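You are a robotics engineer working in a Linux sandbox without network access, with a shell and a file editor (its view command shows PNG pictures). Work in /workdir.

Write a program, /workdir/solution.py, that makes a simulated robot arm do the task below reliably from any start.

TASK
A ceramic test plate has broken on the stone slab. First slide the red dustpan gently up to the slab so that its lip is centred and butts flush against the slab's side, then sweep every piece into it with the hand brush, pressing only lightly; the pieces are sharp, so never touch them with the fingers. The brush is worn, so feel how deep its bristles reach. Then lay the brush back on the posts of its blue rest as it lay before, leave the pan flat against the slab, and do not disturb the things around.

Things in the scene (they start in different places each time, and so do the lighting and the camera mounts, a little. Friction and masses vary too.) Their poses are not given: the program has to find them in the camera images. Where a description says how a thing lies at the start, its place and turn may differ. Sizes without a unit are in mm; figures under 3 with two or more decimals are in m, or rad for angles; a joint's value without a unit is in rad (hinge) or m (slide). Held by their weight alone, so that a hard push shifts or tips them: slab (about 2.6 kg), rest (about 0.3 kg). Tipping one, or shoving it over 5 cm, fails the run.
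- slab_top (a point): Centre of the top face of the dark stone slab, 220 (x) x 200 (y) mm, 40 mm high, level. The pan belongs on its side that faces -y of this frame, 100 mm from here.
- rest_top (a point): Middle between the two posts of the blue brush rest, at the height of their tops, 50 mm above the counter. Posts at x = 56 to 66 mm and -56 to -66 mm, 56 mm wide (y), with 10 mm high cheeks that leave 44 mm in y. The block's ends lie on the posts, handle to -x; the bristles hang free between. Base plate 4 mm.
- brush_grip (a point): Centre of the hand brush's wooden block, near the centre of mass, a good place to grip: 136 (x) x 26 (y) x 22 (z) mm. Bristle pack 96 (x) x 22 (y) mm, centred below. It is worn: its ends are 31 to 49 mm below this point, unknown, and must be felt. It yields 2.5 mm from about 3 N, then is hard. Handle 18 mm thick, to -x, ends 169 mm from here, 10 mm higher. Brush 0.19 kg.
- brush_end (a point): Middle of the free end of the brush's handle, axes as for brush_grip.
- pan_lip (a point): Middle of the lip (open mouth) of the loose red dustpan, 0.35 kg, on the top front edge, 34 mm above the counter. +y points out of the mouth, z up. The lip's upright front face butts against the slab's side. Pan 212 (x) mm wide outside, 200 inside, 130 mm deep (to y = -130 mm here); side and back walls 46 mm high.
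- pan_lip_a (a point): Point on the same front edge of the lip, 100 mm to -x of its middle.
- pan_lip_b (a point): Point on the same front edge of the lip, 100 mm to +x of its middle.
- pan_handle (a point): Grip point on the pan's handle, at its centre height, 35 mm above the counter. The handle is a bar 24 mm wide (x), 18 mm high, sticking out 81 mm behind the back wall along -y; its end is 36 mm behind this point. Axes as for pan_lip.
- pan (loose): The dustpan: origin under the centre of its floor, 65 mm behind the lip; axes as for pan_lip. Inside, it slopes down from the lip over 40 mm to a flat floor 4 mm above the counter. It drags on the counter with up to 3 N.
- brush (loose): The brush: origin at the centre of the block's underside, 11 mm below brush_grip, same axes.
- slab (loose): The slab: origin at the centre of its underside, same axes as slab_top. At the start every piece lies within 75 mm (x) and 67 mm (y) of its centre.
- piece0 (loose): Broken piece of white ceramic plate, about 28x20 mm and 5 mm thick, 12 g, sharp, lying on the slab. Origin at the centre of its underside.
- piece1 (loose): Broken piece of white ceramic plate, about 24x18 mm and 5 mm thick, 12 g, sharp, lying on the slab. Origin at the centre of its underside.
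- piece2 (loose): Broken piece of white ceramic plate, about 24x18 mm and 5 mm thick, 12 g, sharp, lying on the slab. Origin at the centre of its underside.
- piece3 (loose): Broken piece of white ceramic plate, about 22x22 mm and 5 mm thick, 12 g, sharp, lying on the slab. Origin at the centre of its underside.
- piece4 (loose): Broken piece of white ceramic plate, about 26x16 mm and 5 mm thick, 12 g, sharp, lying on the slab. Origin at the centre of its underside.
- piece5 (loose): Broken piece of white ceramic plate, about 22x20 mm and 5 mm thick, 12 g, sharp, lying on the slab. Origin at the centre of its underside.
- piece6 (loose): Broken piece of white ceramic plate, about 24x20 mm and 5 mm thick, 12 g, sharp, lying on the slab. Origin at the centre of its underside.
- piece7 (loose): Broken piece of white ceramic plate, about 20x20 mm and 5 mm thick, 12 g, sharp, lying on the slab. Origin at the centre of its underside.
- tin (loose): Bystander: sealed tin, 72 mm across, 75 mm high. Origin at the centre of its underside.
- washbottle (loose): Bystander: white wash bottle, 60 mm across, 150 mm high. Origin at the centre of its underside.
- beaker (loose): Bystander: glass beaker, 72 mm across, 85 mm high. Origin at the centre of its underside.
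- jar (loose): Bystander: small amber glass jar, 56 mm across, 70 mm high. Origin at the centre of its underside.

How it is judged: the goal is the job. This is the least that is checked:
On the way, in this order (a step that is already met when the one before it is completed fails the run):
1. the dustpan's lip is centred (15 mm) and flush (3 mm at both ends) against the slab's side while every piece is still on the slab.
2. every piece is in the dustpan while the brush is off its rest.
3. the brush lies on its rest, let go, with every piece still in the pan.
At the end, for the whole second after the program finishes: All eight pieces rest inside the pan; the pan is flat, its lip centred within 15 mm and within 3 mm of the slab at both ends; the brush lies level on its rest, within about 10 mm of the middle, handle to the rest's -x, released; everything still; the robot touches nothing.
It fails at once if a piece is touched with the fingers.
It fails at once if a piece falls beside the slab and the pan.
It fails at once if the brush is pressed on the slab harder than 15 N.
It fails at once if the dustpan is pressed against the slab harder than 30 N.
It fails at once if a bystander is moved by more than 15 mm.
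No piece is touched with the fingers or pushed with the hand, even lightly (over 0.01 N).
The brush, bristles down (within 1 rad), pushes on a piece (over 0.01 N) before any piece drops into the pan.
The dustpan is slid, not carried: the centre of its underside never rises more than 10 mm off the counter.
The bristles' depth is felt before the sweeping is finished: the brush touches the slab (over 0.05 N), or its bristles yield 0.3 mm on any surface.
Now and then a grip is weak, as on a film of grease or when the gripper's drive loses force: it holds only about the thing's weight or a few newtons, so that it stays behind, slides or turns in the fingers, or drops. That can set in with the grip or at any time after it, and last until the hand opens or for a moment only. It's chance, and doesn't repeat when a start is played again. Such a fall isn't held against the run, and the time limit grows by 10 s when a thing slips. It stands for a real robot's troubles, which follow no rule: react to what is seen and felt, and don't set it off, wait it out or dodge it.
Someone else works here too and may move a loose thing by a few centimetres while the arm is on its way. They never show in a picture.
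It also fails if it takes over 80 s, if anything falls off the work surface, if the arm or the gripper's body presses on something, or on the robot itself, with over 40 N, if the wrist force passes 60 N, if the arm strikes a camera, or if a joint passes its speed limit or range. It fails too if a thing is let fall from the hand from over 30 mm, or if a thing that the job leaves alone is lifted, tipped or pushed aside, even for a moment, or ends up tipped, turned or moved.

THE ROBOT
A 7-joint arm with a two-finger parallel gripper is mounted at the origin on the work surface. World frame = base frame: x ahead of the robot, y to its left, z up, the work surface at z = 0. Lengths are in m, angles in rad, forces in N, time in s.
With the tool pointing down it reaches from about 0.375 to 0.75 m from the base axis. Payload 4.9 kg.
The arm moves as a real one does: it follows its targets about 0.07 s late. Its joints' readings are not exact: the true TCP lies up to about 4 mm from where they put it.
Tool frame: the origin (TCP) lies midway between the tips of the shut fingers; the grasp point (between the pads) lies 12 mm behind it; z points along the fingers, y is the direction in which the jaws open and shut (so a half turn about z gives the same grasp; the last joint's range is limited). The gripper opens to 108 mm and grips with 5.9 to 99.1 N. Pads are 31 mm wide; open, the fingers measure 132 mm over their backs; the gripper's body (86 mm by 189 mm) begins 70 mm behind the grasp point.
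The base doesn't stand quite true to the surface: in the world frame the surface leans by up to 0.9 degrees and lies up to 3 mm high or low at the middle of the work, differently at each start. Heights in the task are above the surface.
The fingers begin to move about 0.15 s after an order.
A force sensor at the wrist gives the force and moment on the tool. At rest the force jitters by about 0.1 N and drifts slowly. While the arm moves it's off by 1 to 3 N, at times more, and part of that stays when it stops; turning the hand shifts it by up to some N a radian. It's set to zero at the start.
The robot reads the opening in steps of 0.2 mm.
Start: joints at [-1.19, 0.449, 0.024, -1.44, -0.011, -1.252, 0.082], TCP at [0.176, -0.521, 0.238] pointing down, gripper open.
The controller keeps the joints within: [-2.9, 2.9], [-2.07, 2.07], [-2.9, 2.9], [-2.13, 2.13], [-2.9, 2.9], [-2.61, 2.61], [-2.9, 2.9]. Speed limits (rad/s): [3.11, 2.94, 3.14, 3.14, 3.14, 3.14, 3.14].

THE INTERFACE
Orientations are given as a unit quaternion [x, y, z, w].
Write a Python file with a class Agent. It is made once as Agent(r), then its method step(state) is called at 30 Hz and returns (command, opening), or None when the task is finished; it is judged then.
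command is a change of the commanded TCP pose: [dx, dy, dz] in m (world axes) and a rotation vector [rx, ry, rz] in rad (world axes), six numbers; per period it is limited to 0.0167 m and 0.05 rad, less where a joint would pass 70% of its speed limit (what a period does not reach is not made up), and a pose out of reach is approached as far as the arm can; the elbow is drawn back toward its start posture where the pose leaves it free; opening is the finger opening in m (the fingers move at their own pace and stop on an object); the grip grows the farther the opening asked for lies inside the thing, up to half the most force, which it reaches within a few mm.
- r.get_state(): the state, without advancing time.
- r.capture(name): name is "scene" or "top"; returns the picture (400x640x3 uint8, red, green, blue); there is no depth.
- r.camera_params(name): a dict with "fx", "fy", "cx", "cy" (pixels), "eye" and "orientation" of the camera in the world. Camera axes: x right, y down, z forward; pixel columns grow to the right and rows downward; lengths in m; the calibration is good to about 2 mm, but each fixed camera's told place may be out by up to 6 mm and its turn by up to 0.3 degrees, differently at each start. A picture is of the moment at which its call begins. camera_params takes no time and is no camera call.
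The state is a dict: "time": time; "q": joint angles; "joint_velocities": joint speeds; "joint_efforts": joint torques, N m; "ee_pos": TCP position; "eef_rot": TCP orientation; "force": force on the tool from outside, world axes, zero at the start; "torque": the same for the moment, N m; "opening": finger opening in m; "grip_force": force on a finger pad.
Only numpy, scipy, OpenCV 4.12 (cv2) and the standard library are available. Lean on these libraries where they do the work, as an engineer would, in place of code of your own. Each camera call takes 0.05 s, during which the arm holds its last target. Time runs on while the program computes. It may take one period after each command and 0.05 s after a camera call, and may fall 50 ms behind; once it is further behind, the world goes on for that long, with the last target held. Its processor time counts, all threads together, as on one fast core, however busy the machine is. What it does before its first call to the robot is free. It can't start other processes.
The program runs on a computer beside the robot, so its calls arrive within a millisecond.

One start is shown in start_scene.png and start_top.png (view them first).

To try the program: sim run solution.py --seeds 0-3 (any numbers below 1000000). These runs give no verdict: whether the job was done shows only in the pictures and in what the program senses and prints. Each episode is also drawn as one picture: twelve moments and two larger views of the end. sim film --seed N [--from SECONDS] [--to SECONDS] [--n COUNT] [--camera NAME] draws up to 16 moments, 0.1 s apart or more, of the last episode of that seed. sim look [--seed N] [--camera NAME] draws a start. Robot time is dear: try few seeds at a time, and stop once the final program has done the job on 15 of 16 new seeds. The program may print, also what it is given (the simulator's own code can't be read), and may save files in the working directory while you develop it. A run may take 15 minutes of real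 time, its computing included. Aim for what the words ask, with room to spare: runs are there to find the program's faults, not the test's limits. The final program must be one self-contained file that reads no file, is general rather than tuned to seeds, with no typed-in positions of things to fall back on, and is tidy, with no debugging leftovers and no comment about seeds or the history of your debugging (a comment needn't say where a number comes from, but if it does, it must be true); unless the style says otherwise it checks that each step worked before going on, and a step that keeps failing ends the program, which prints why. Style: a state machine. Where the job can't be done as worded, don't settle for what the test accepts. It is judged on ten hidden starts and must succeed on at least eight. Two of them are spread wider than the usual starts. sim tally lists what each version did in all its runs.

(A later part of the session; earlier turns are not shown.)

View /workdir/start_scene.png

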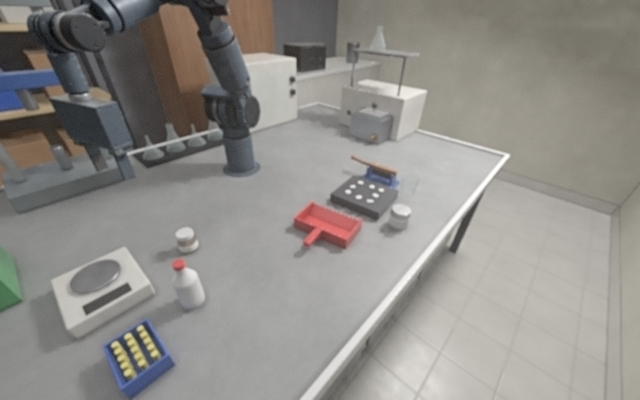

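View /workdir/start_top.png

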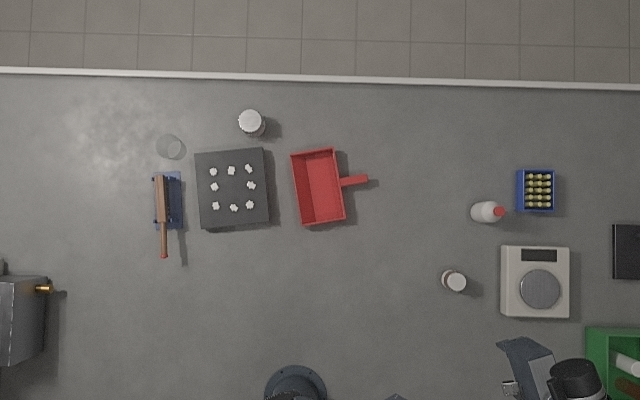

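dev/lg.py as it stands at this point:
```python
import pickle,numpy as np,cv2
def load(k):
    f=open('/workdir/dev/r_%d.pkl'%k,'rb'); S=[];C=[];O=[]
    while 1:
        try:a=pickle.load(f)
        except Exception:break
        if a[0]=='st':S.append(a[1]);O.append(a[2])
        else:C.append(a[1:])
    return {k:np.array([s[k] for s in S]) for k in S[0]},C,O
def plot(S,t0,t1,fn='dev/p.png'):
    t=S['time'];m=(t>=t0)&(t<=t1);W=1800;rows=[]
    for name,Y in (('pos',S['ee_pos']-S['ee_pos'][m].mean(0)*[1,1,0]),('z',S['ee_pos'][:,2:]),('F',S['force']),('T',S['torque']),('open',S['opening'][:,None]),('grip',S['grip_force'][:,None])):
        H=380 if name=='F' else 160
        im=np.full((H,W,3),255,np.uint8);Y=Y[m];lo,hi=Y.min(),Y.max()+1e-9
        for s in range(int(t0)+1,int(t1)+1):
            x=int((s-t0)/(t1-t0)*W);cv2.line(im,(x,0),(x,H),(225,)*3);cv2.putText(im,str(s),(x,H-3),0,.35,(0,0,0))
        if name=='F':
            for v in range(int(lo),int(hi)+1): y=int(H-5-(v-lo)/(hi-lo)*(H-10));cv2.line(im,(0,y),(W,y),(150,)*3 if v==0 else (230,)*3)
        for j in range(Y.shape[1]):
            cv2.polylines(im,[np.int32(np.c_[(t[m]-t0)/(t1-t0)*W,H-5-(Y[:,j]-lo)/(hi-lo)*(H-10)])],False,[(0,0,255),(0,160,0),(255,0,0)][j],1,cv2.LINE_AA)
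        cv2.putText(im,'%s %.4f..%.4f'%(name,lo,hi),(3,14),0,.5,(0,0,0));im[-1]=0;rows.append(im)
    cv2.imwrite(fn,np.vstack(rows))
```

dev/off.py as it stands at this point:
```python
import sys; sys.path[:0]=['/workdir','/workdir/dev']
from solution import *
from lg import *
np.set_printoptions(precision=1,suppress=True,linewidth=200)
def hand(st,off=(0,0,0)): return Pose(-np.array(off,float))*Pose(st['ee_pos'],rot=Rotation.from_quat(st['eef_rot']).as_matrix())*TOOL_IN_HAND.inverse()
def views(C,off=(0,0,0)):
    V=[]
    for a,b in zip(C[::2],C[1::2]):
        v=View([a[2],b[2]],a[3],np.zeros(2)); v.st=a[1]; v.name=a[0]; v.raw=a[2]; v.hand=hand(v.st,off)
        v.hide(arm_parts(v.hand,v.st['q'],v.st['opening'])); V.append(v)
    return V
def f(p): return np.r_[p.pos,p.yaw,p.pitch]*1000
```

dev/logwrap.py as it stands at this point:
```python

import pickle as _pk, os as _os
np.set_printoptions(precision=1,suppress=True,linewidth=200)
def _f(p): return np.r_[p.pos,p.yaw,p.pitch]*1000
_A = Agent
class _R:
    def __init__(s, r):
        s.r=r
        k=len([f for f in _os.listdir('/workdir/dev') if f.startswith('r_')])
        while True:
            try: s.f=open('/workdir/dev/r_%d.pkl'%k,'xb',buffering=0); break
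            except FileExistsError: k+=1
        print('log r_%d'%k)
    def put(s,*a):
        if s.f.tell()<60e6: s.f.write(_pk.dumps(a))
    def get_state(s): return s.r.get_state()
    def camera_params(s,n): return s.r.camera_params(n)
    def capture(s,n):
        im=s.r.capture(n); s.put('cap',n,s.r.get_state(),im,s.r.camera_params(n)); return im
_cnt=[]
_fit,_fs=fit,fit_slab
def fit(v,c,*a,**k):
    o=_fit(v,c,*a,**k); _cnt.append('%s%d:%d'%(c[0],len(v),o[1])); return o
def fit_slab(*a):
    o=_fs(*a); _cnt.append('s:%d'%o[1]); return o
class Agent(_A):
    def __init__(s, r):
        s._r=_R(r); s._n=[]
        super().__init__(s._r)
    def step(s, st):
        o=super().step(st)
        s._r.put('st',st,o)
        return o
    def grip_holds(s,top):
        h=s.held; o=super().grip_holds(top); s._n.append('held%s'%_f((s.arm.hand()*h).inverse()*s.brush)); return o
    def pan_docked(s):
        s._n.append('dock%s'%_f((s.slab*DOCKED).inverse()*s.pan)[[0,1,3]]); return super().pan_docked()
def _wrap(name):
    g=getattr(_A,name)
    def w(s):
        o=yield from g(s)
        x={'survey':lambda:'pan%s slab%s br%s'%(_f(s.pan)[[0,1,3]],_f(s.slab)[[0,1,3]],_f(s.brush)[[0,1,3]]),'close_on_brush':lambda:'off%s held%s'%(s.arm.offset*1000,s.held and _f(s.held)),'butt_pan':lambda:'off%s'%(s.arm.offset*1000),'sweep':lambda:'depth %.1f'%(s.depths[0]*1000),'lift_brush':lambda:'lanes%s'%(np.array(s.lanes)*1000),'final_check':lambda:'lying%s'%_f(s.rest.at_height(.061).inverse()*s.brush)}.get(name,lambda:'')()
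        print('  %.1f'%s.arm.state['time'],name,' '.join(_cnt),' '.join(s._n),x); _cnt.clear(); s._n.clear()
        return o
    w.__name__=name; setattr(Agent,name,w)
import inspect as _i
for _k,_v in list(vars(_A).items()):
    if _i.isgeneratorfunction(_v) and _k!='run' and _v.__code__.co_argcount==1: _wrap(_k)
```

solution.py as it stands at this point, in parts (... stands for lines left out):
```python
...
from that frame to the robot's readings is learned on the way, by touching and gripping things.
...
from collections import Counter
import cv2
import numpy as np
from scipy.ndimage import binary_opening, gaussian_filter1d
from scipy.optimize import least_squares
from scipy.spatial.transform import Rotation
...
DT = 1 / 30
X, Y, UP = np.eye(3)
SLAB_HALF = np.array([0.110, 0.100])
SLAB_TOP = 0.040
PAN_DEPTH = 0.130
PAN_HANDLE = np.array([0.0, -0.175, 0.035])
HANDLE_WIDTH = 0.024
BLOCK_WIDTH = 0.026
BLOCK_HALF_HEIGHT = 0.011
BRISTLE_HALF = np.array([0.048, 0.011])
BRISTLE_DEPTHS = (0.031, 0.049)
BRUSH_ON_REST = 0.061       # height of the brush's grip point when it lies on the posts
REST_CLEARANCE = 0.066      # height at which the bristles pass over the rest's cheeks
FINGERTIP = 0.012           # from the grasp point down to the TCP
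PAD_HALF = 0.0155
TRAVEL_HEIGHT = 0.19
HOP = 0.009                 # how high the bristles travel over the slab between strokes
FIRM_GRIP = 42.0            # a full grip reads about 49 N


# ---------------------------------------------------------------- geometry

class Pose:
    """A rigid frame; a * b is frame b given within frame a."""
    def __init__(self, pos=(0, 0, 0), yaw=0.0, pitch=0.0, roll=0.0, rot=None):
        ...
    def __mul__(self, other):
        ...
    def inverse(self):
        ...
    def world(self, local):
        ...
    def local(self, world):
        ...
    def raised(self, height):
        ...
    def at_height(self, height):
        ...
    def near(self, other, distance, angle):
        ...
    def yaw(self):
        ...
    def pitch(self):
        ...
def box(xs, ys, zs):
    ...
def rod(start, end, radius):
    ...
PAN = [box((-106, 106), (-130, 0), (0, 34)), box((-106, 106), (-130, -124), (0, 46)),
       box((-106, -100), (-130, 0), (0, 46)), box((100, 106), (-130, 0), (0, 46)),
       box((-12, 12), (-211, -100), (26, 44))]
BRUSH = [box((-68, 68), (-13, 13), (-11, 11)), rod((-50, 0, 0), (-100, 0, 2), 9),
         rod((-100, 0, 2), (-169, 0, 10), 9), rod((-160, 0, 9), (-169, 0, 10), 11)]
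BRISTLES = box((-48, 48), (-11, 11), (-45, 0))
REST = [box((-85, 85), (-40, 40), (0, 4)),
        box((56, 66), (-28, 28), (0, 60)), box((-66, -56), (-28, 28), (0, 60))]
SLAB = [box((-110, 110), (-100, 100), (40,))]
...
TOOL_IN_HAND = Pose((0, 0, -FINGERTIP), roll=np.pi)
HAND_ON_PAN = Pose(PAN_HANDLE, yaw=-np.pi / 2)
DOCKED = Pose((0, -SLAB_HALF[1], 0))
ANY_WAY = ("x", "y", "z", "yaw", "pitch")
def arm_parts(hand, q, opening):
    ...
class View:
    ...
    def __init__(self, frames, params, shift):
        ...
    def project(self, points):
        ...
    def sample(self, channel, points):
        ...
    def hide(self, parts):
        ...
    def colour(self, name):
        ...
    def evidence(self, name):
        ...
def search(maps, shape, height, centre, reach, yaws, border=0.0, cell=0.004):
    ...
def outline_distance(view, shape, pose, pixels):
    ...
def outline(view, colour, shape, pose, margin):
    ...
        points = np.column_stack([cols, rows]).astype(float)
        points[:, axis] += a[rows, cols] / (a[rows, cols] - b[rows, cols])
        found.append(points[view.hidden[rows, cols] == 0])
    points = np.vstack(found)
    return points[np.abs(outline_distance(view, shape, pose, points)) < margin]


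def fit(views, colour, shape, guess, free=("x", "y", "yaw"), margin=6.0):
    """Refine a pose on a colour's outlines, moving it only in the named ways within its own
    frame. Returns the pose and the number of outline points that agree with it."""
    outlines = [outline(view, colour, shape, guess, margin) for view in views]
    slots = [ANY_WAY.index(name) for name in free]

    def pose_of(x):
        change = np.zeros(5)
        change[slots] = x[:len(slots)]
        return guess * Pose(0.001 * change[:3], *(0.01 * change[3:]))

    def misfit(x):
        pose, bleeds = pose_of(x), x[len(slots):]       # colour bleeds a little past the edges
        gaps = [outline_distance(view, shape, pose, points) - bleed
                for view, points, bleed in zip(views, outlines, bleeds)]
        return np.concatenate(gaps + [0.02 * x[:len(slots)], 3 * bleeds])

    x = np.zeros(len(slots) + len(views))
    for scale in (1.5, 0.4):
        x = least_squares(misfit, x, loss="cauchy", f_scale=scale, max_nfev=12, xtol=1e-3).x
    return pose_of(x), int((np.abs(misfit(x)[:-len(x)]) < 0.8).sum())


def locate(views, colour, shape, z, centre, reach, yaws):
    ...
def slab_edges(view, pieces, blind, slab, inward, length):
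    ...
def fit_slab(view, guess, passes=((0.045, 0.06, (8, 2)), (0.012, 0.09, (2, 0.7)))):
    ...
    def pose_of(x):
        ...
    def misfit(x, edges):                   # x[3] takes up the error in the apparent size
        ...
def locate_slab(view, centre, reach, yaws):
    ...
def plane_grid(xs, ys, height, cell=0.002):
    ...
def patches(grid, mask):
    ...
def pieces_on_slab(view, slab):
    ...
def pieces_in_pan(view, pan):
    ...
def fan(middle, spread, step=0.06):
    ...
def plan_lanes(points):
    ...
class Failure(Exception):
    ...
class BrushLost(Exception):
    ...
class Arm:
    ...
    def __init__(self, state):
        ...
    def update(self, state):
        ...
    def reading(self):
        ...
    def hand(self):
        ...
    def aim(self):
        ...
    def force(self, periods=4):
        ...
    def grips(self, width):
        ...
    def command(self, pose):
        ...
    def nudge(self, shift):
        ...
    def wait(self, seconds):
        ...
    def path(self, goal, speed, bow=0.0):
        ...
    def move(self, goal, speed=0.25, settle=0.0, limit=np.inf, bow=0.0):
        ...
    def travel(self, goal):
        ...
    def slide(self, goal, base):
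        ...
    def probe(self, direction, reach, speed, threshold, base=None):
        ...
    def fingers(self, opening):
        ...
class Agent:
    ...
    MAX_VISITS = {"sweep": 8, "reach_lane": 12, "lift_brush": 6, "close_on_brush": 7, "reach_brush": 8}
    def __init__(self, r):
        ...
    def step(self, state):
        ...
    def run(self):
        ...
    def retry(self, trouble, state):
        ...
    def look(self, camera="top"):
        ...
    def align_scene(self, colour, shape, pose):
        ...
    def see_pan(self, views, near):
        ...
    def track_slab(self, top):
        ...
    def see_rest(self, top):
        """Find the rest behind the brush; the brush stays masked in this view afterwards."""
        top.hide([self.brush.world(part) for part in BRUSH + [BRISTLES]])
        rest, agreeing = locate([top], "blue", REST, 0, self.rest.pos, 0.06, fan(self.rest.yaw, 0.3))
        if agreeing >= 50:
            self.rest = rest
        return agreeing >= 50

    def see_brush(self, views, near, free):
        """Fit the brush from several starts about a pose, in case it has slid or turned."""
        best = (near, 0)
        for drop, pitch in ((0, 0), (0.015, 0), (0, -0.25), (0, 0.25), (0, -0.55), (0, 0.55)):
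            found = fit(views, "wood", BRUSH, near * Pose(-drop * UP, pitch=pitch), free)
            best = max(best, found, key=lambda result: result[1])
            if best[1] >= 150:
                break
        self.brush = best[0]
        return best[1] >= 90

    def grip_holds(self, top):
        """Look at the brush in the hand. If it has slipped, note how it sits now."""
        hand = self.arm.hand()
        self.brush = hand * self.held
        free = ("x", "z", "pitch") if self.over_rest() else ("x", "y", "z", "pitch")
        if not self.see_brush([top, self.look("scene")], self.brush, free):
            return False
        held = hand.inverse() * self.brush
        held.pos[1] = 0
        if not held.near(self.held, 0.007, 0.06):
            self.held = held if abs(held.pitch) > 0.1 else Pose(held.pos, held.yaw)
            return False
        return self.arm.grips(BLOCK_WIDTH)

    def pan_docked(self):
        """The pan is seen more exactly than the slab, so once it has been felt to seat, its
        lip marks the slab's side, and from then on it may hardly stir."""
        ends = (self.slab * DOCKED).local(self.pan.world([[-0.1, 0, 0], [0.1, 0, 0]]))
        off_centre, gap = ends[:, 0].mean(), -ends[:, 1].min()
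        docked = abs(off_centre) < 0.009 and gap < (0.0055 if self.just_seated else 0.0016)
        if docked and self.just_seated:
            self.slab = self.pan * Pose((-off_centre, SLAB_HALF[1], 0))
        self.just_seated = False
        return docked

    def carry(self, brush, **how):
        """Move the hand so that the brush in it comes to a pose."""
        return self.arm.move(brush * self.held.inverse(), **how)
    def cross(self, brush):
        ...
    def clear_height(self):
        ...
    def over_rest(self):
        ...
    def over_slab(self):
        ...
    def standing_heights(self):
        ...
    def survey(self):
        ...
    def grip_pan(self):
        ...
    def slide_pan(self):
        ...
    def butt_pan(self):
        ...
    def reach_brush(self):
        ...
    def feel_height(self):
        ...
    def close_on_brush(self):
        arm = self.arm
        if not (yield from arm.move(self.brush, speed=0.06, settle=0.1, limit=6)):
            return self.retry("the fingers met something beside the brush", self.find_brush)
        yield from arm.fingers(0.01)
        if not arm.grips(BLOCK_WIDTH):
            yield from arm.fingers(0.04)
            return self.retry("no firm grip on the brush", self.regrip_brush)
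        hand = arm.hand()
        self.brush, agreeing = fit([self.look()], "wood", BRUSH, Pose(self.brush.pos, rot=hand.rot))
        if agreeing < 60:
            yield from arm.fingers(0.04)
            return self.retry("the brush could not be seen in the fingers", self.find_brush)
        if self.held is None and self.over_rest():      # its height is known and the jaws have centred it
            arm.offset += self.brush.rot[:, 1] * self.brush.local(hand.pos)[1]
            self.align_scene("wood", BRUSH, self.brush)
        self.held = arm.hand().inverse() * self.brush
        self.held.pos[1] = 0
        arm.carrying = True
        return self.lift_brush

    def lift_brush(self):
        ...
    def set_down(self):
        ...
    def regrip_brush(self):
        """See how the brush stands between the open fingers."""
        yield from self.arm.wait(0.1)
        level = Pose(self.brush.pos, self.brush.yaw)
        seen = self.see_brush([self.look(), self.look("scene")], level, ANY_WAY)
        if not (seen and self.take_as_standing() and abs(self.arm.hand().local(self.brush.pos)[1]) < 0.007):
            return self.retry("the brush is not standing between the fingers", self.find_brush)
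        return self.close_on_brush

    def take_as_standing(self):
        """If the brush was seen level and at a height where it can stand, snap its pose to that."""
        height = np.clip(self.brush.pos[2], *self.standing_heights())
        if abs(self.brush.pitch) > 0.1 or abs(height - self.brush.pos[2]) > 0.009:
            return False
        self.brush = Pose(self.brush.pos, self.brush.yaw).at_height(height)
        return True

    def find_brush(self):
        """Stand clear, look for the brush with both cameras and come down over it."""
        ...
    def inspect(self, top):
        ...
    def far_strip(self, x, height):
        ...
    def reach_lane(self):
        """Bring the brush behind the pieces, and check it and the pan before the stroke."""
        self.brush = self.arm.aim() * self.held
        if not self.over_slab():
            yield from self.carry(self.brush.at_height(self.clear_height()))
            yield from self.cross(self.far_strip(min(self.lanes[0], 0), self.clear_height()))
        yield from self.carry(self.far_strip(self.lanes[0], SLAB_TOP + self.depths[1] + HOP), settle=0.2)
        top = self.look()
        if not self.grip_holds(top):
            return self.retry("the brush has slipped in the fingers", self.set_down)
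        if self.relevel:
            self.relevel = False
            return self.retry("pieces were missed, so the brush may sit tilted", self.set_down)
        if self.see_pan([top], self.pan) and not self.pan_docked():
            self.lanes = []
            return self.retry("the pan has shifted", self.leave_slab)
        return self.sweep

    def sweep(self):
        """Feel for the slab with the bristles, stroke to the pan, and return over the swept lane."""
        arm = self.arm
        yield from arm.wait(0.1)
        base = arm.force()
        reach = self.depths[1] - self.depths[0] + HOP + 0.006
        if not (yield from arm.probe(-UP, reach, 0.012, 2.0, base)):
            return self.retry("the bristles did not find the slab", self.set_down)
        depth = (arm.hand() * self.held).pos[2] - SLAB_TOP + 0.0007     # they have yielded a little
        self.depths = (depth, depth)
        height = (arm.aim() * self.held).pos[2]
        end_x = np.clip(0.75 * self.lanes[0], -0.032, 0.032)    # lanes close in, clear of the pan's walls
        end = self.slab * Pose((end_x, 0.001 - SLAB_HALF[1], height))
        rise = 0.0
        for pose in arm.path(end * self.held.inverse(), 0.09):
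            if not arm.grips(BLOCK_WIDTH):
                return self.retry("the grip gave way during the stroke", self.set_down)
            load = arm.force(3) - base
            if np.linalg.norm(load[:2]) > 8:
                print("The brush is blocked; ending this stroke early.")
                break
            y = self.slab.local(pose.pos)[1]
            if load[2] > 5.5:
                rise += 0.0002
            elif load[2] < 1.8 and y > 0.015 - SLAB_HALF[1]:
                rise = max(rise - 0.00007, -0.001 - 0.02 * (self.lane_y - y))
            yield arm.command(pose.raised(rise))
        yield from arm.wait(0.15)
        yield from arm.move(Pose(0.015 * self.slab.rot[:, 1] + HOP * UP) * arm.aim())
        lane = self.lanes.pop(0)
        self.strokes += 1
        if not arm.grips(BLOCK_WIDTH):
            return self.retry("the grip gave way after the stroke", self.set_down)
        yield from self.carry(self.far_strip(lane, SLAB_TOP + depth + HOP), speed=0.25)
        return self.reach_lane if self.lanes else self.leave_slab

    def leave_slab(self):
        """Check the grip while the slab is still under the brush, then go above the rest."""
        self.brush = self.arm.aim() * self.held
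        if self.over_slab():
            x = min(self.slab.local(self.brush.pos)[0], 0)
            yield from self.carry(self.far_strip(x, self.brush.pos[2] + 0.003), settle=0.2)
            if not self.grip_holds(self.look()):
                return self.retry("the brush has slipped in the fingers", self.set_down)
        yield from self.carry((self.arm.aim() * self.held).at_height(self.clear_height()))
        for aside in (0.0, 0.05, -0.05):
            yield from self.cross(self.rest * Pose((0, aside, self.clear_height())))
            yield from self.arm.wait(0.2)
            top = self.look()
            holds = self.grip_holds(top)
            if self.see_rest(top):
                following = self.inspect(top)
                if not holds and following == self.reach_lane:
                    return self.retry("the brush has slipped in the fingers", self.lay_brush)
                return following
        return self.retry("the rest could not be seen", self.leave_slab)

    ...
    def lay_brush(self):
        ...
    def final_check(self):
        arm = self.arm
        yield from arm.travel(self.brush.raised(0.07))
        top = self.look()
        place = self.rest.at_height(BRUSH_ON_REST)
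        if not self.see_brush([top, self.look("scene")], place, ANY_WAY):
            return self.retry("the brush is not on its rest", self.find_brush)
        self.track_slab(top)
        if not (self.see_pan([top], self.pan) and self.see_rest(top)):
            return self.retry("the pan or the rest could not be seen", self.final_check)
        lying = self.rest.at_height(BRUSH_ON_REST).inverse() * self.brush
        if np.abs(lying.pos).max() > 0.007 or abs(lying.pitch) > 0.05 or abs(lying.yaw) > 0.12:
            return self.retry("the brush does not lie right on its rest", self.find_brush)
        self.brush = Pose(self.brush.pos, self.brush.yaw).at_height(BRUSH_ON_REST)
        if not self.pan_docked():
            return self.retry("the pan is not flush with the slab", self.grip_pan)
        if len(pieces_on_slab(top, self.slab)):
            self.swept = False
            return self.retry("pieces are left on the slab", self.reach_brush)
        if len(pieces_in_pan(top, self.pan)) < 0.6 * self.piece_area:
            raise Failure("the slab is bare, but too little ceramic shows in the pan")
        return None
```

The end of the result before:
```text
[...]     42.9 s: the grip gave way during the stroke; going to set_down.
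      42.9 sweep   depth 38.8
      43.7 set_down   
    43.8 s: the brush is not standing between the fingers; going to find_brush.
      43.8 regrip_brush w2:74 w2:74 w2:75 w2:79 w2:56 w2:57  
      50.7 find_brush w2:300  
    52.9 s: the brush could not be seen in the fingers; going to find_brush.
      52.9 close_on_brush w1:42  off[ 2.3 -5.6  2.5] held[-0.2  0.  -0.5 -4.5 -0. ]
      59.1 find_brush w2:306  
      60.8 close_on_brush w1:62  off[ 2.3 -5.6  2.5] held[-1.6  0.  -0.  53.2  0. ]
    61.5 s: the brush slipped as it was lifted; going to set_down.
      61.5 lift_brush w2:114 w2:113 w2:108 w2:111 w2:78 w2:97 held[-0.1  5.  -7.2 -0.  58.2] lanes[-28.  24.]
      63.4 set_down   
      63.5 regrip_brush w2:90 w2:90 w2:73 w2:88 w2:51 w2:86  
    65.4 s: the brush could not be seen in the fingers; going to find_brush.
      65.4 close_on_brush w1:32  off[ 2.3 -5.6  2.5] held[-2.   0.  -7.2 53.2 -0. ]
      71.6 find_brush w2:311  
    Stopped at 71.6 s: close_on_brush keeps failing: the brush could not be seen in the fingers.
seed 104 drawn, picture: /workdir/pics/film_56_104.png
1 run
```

```bash
cd /workdir/dev; python3 -c "
from lg import *
S,C,O=load(18);plot(S,27,47,'/workdir/dev/p.png')
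ims=[]
for k,ts in ((18,(43.9,49,53)),(17,(41.9,45.4,45.4))):
  S,C,O=load(k)
  for n in ('top','scene'):
    c=[x for x in C if x[0]==n];row=[]
    for t in ts:
        x=min(c,key=lambda x:abs(x[1]['time']-t));im=x[2][:,:,::-1]
        im=cv2.resize(im[110:300,120:424] if n=='top' else im[130:255,240:440],(640,400),interpolation=cv2.INTER_CUBIC);cv2.putText(im,'%.1f'%x[1]['time'],(3,14),0,.5,(0,255,255));row.append(im)
    ims.append(np.hstack(row))
cv2.imwrite('z.png',np.vstack(ims))
"; cd ..; sim film --seed 107 --from 42.7 --to 44.2 --n 12
```

View /workdir/dev/p.png

View /workdir/dev/z.png

```text
picture: /workdir/pics/part_1_107.png
```

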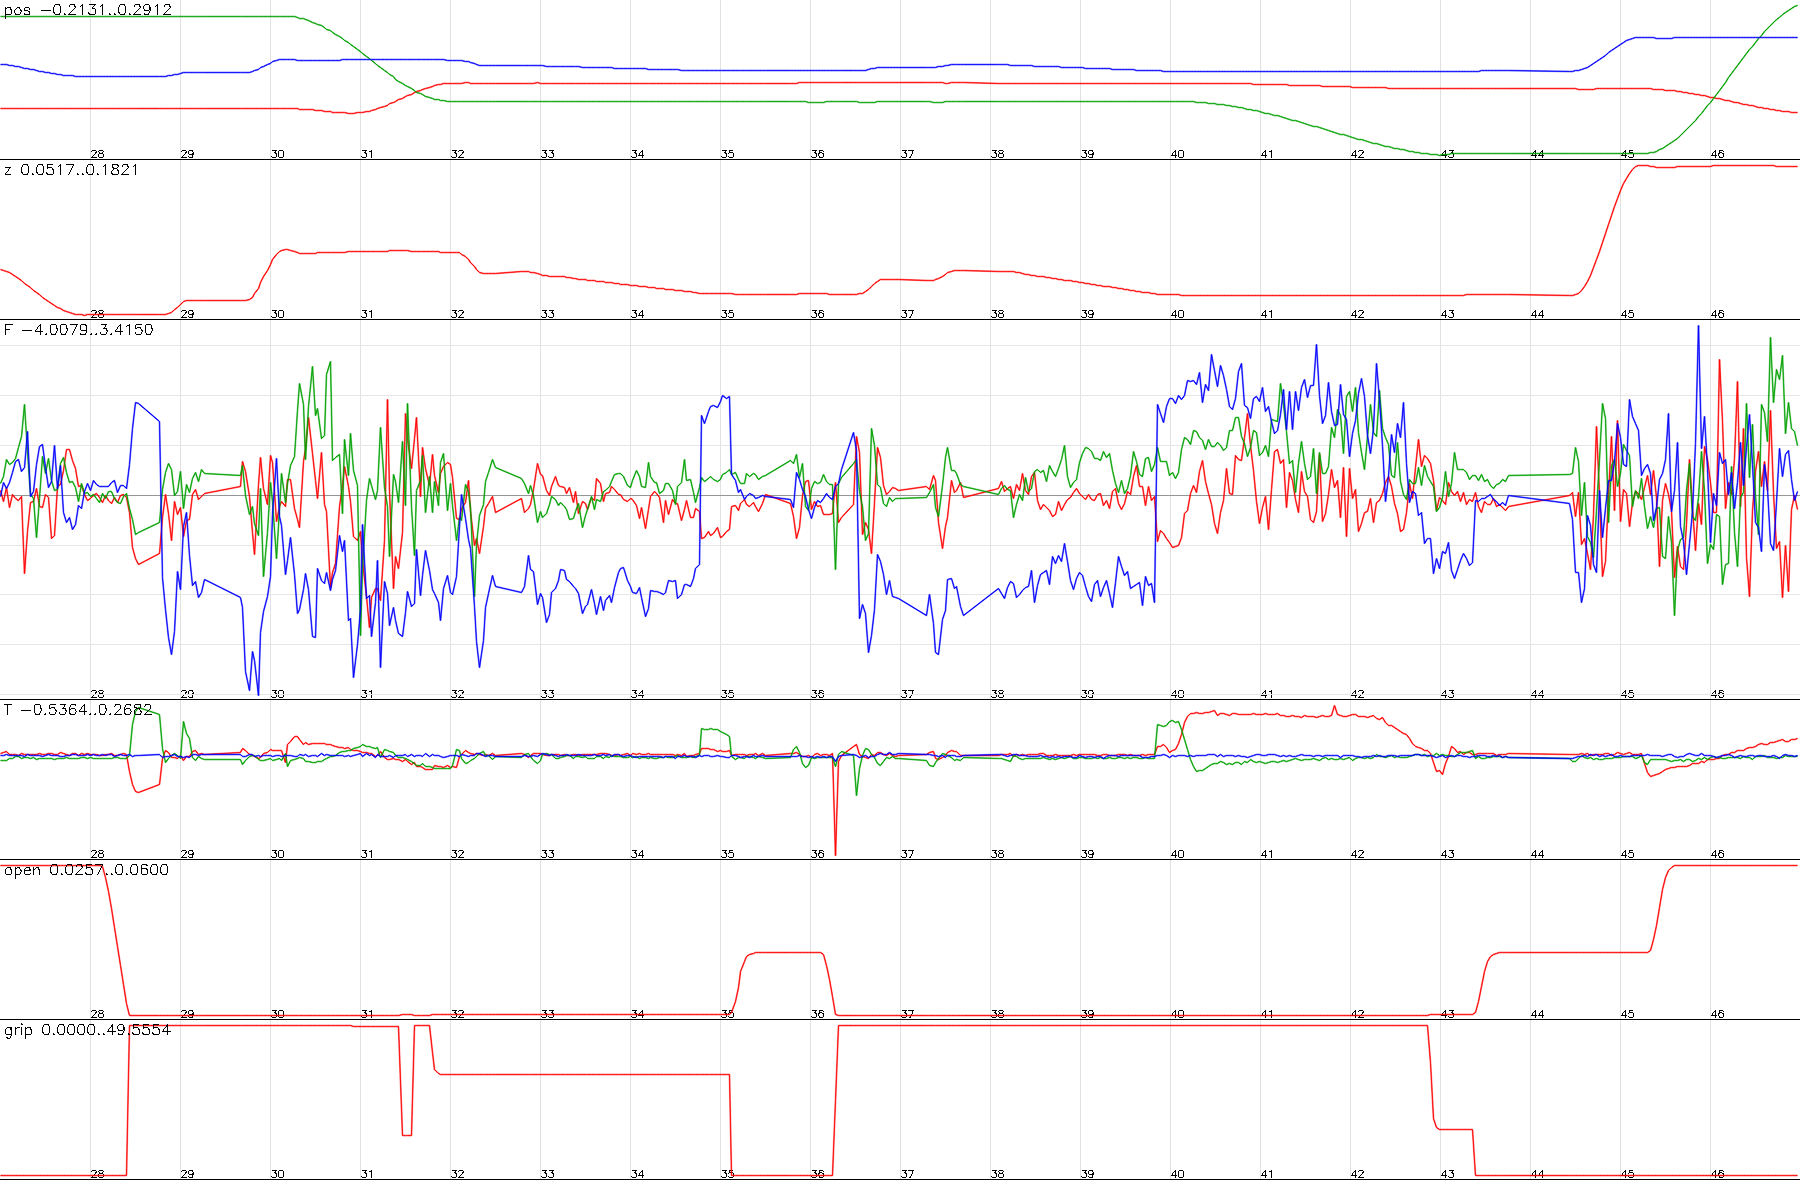

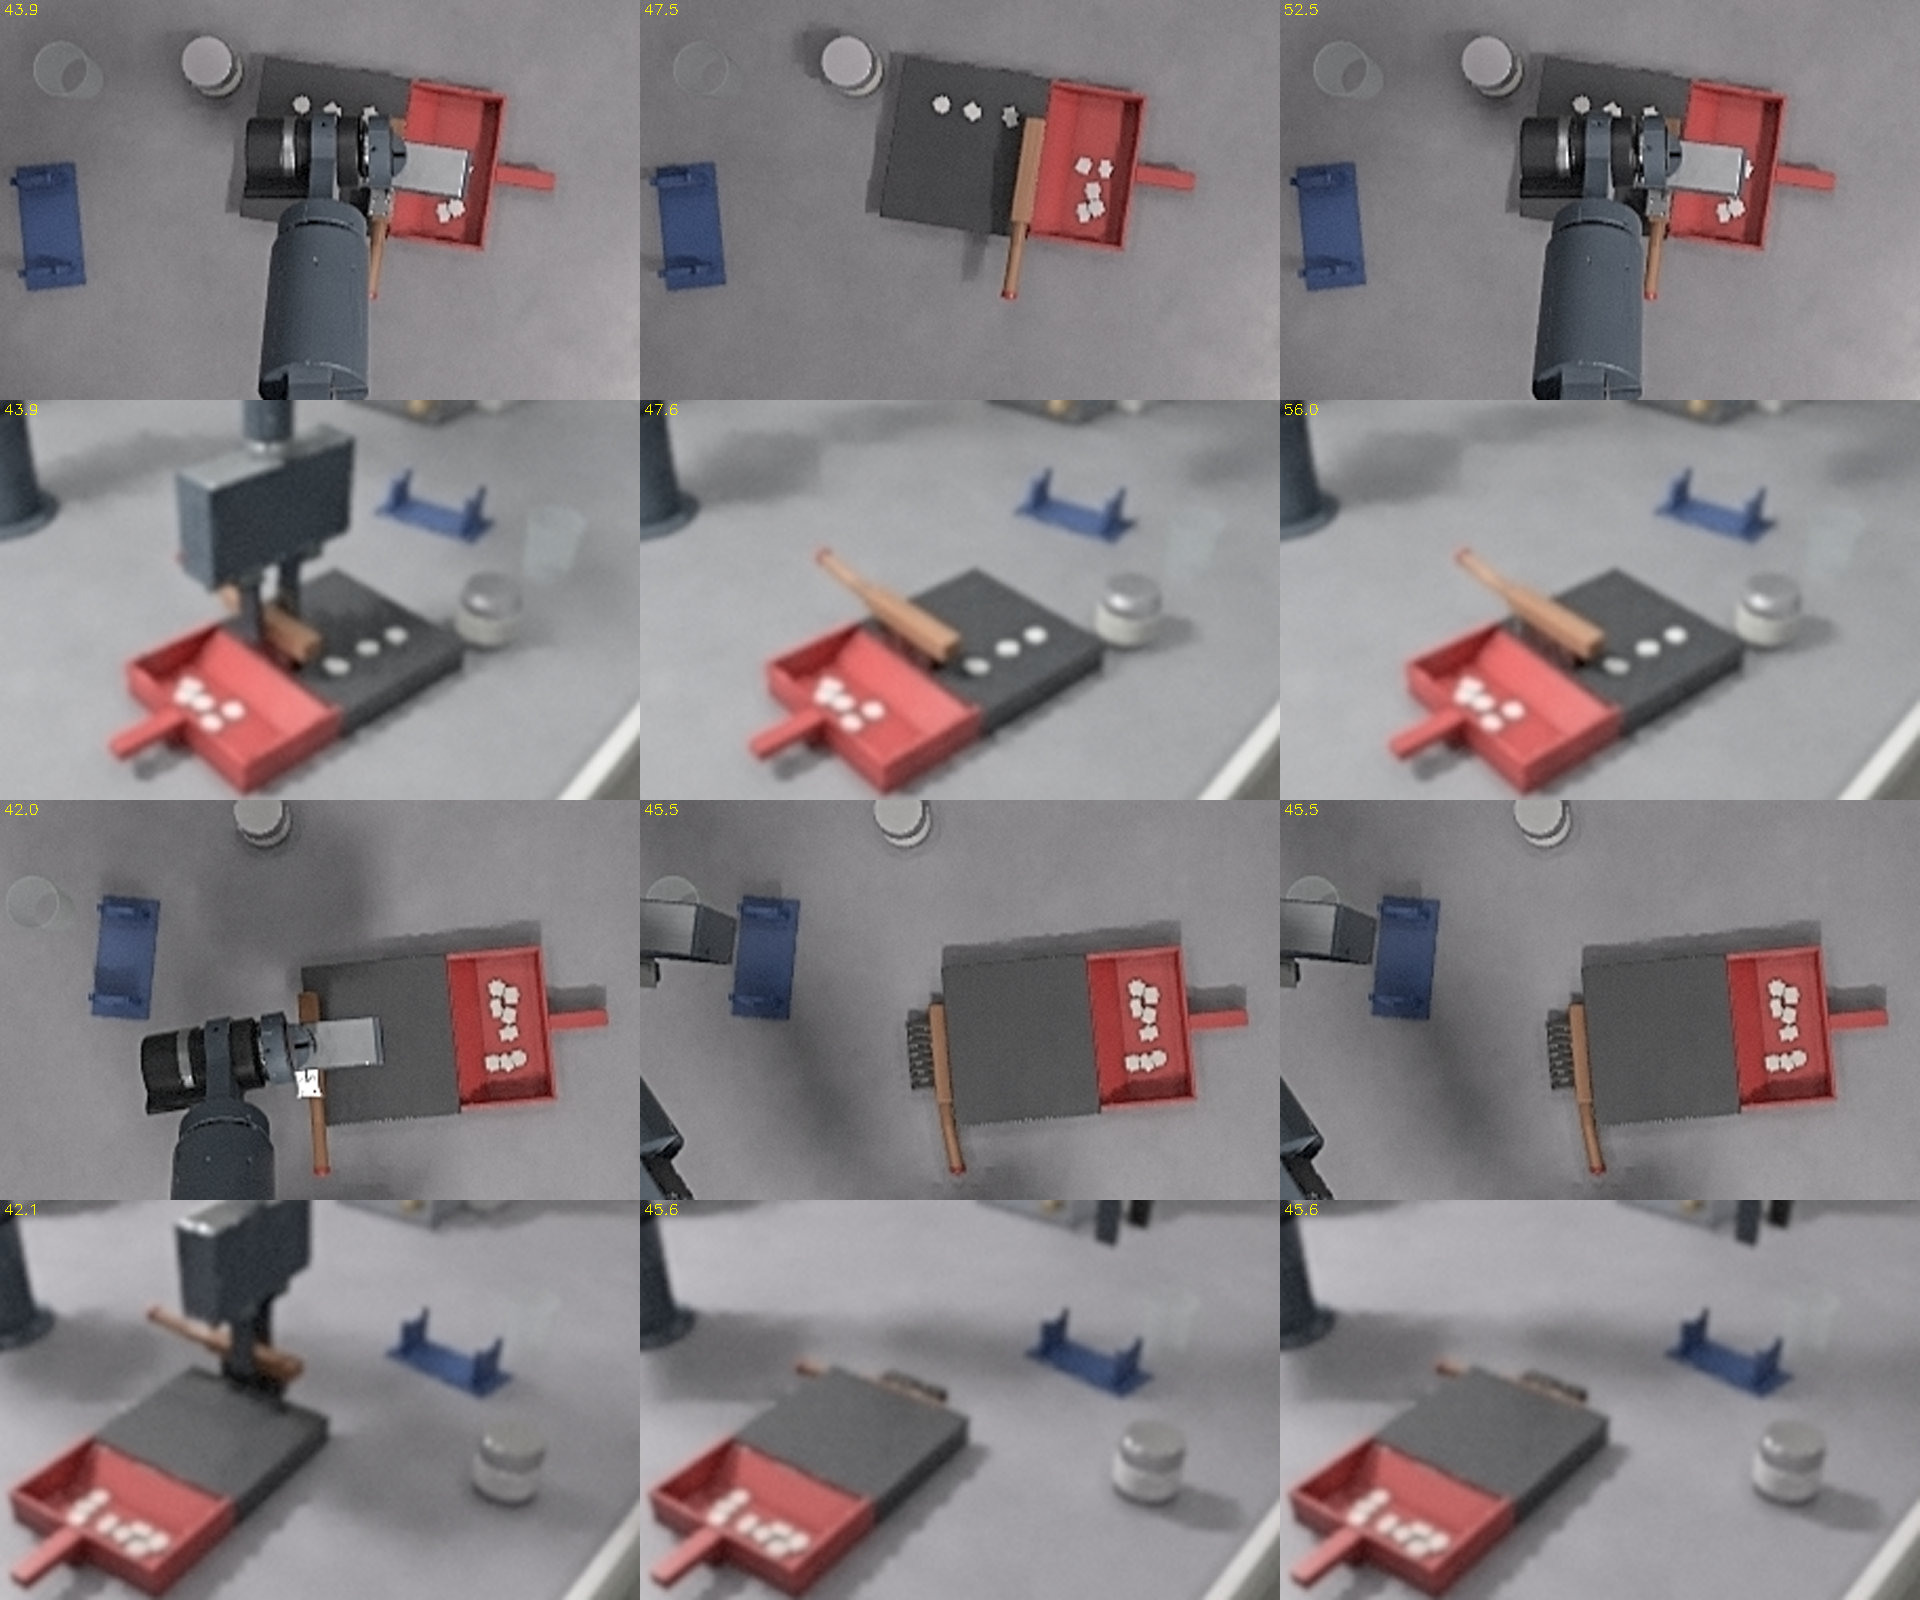

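```bash
cd /workdir; python3 - <<'E'
s=open('solution.py').read()
def rep(a,b):
    global s
    assert s.count(a)==1,(s.count(a),a)
    s=s.replace(a,b)
def between(a,b,new):
    global s
    i=s.index(a);j=s.index(b,i);s=s[:i]+new+s[j:]
rep('''def fit(views''','''def visible_outline(views, shape, pose):
    """How many outline points the shape would give in this pose, with what is hidden left out."""
    count = 0
    for view in views:
        inside = np.zeros_like(view.hidden)
        for part in shape:
            cv2.fillConvexPoly(inside, cv2.convexHull(np.int32(np.round(view.project(pose.world(part))))), 1)
        clear = view.hidden[:-1, :-1] == 0
        count += sum(((inside[:-1, :-1] != other) & clear).sum() for other in (inside[1:, :-1], inside[:-1, 1:]))
    return count


def fit(views''')
between("    def see_brush","    def pan_docked",'''    def see_brush(self, views, near, free):
        """Fit the brush from several starts about a pose, in case it has slid or turned."""
        expected = max(visible_outline(views, BRUSH, near), ENOUGH_OUTLINE)
        best = (near, 0)
        for drop, pitch in ((0, 0), (0.015, 0), (0, -0.25), (0, 0.25), (0, -0.55), (0, 0.55)):
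            found = fit(views, "wood", BRUSH, near * Pose(-drop * UP, pitch=pitch), free)
            best = max(best, found, key=lambda result: result[1])
            if best[1] >= 0.7 * expected:
                break
        if best[1] >= 0.45 * expected:
            self.brush = best[0]
        return best[1] >= 0.45 * expected

    def brush_hidden(self, views):
        return visible_outline(views, BRUSH, self.brush) < ENOUGH_OUTLINE

    def grip_holds(self, top):
        """Check the brush in the hand by feel and, unless the arm hides it, by sight.
        If it has slipped, note how it sits now."""
        hand = self.arm.hand()
        self.brush = hand * self.held
        views = [top, self.look("scene")]
        if not self.brush_hidden(views):
            free = ("x", "z", "pitch") if self.over_rest() else ("x", "y", "z", "pitch")
            if not self.see_brush(views, self.brush, free):
                return False
            held = hand.inverse() * self.brush
            held.pos[1] = 0
            if not held.near(self.held, 0.007, 0.06):
                self.held = held if abs(held.pitch) > 0.1 else Pose(held.pos, held.yaw)
                return False
        return self.arm.grips(BLOCK_WIDTH)

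''')
rep('''FIRM_GRIP =''','''ENOUGH_OUTLINE = 150        # outline points of the brush, in both cameras, for a trusty fit
FIRM_GRIP =''')
between('''        self.brush, agreeing = fit([self.look()]''','''        if self.held is None and''','''        self.brush = Pose(hand.world(hand.local(self.brush.pos) * (1, 0, 1)), rot=hand.rot)
        brush, agreeing = fit([self.look()], "wood", BRUSH, self.brush)
        if agreeing >= 80:
            self.brush = brush
''')
between('''        level = Pose(self.brush.pos, self.brush.yaw)
        seen =''','''            return self.retry("the brush is not standing''','''        self.brush = Pose(self.brush.pos, self.brush.yaw)
        views = [self.look(), self.look("scene")]
        there = self.brush_hidden(views) or self.see_brush(views, self.brush, ANY_WAY)
        if not (there and self.take_as_standing() and abs(self.arm.hand().local(self.brush.pos)[1]) < 0.007):
''')
rep('''            if not arm.grips(BLOCK_WIDTH):
                return self.retry("the grip gave way during the stroke", self.set_down)
''','')
rep('''        if not arm.grips(BLOCK_WIDTH):
            return self.retry("the grip gave way after the stroke", self.set_down)
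''','')
rep('''            yield from self.cross(self.far_strip''','''            if not self.arm.grips(BLOCK_WIDTH):
                return self.retry("the grip has gone weak", self.set_down)
            yield from self.cross(self.far_strip''')
rep('''        for aside in (0.0''','''        if not self.arm.grips(BLOCK_WIDTH):
            return self.retry("the grip has gone weak", self.set_down)
        for aside in (0.0''')
s=s.replace("for a trusty fit","for a sound fit")
open('solution.py','w').write(s)
w=open('dev/logwrap.py').read().replace("def fit_slab(*a):","_vo=visible_outline\ndef visible_outline(*a):\n    o=_vo(*a); _cnt.append('v%d'%o); return o\ndef fit_slab(*a):")
open('dev/logwrap.py','w').write(w)
E
cd dev; cat > g.py <<'E'
from off import *
for k,off in ((18,(2.3,-5.6,2.5)),(17,(-4.2,5.3,-3)),(4,(3.3,-2.8,.9)),(16,(-2.5,-7,-3.6))):
    S,C,O=load(k);C=C[:len(C)//2*2];V=views(C,np.array(off)/1000);o=[]
    for a,b in zip(V,V[1:]):
        if a.name=='top' and b.name=='scene' and 0.025<a.st['opening']<0.041:
            p,n=fit([a,b],'wood',BRUSH,a.hand,ANY_WAY);o.append('%.0f:%d/%d(%d)'%(a.st['time'],n,visible_outline([a,b],BRUSH,p),visible_outline([a],BRUSH,p)))
    print(k,*o)
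E
python3 g.py
```

```text
18 29:227/251(144) 29:232/254(148) 33:202/242(150) 36:214/236(150) 37:205/244(152) 38:205/247(156) 44:79/109(44) 62:128/146(66)
17 24:225/245(141) 25:204/249(141) 28:171/209(122) 35:172/211(113) 42:166/209(117)
4 21:204/242(148) 22:216/248(148) 25:151/190(131) 33:151/180(117) 40:142/184(127) 44:211/247(154)
16 23:197/241(160) 23:198/243(155) 26:225/258(148) 33:215/264(146) 35:193/255(168) 37:211/258(138) 44:231/262(147) 46:212/249(167)
```

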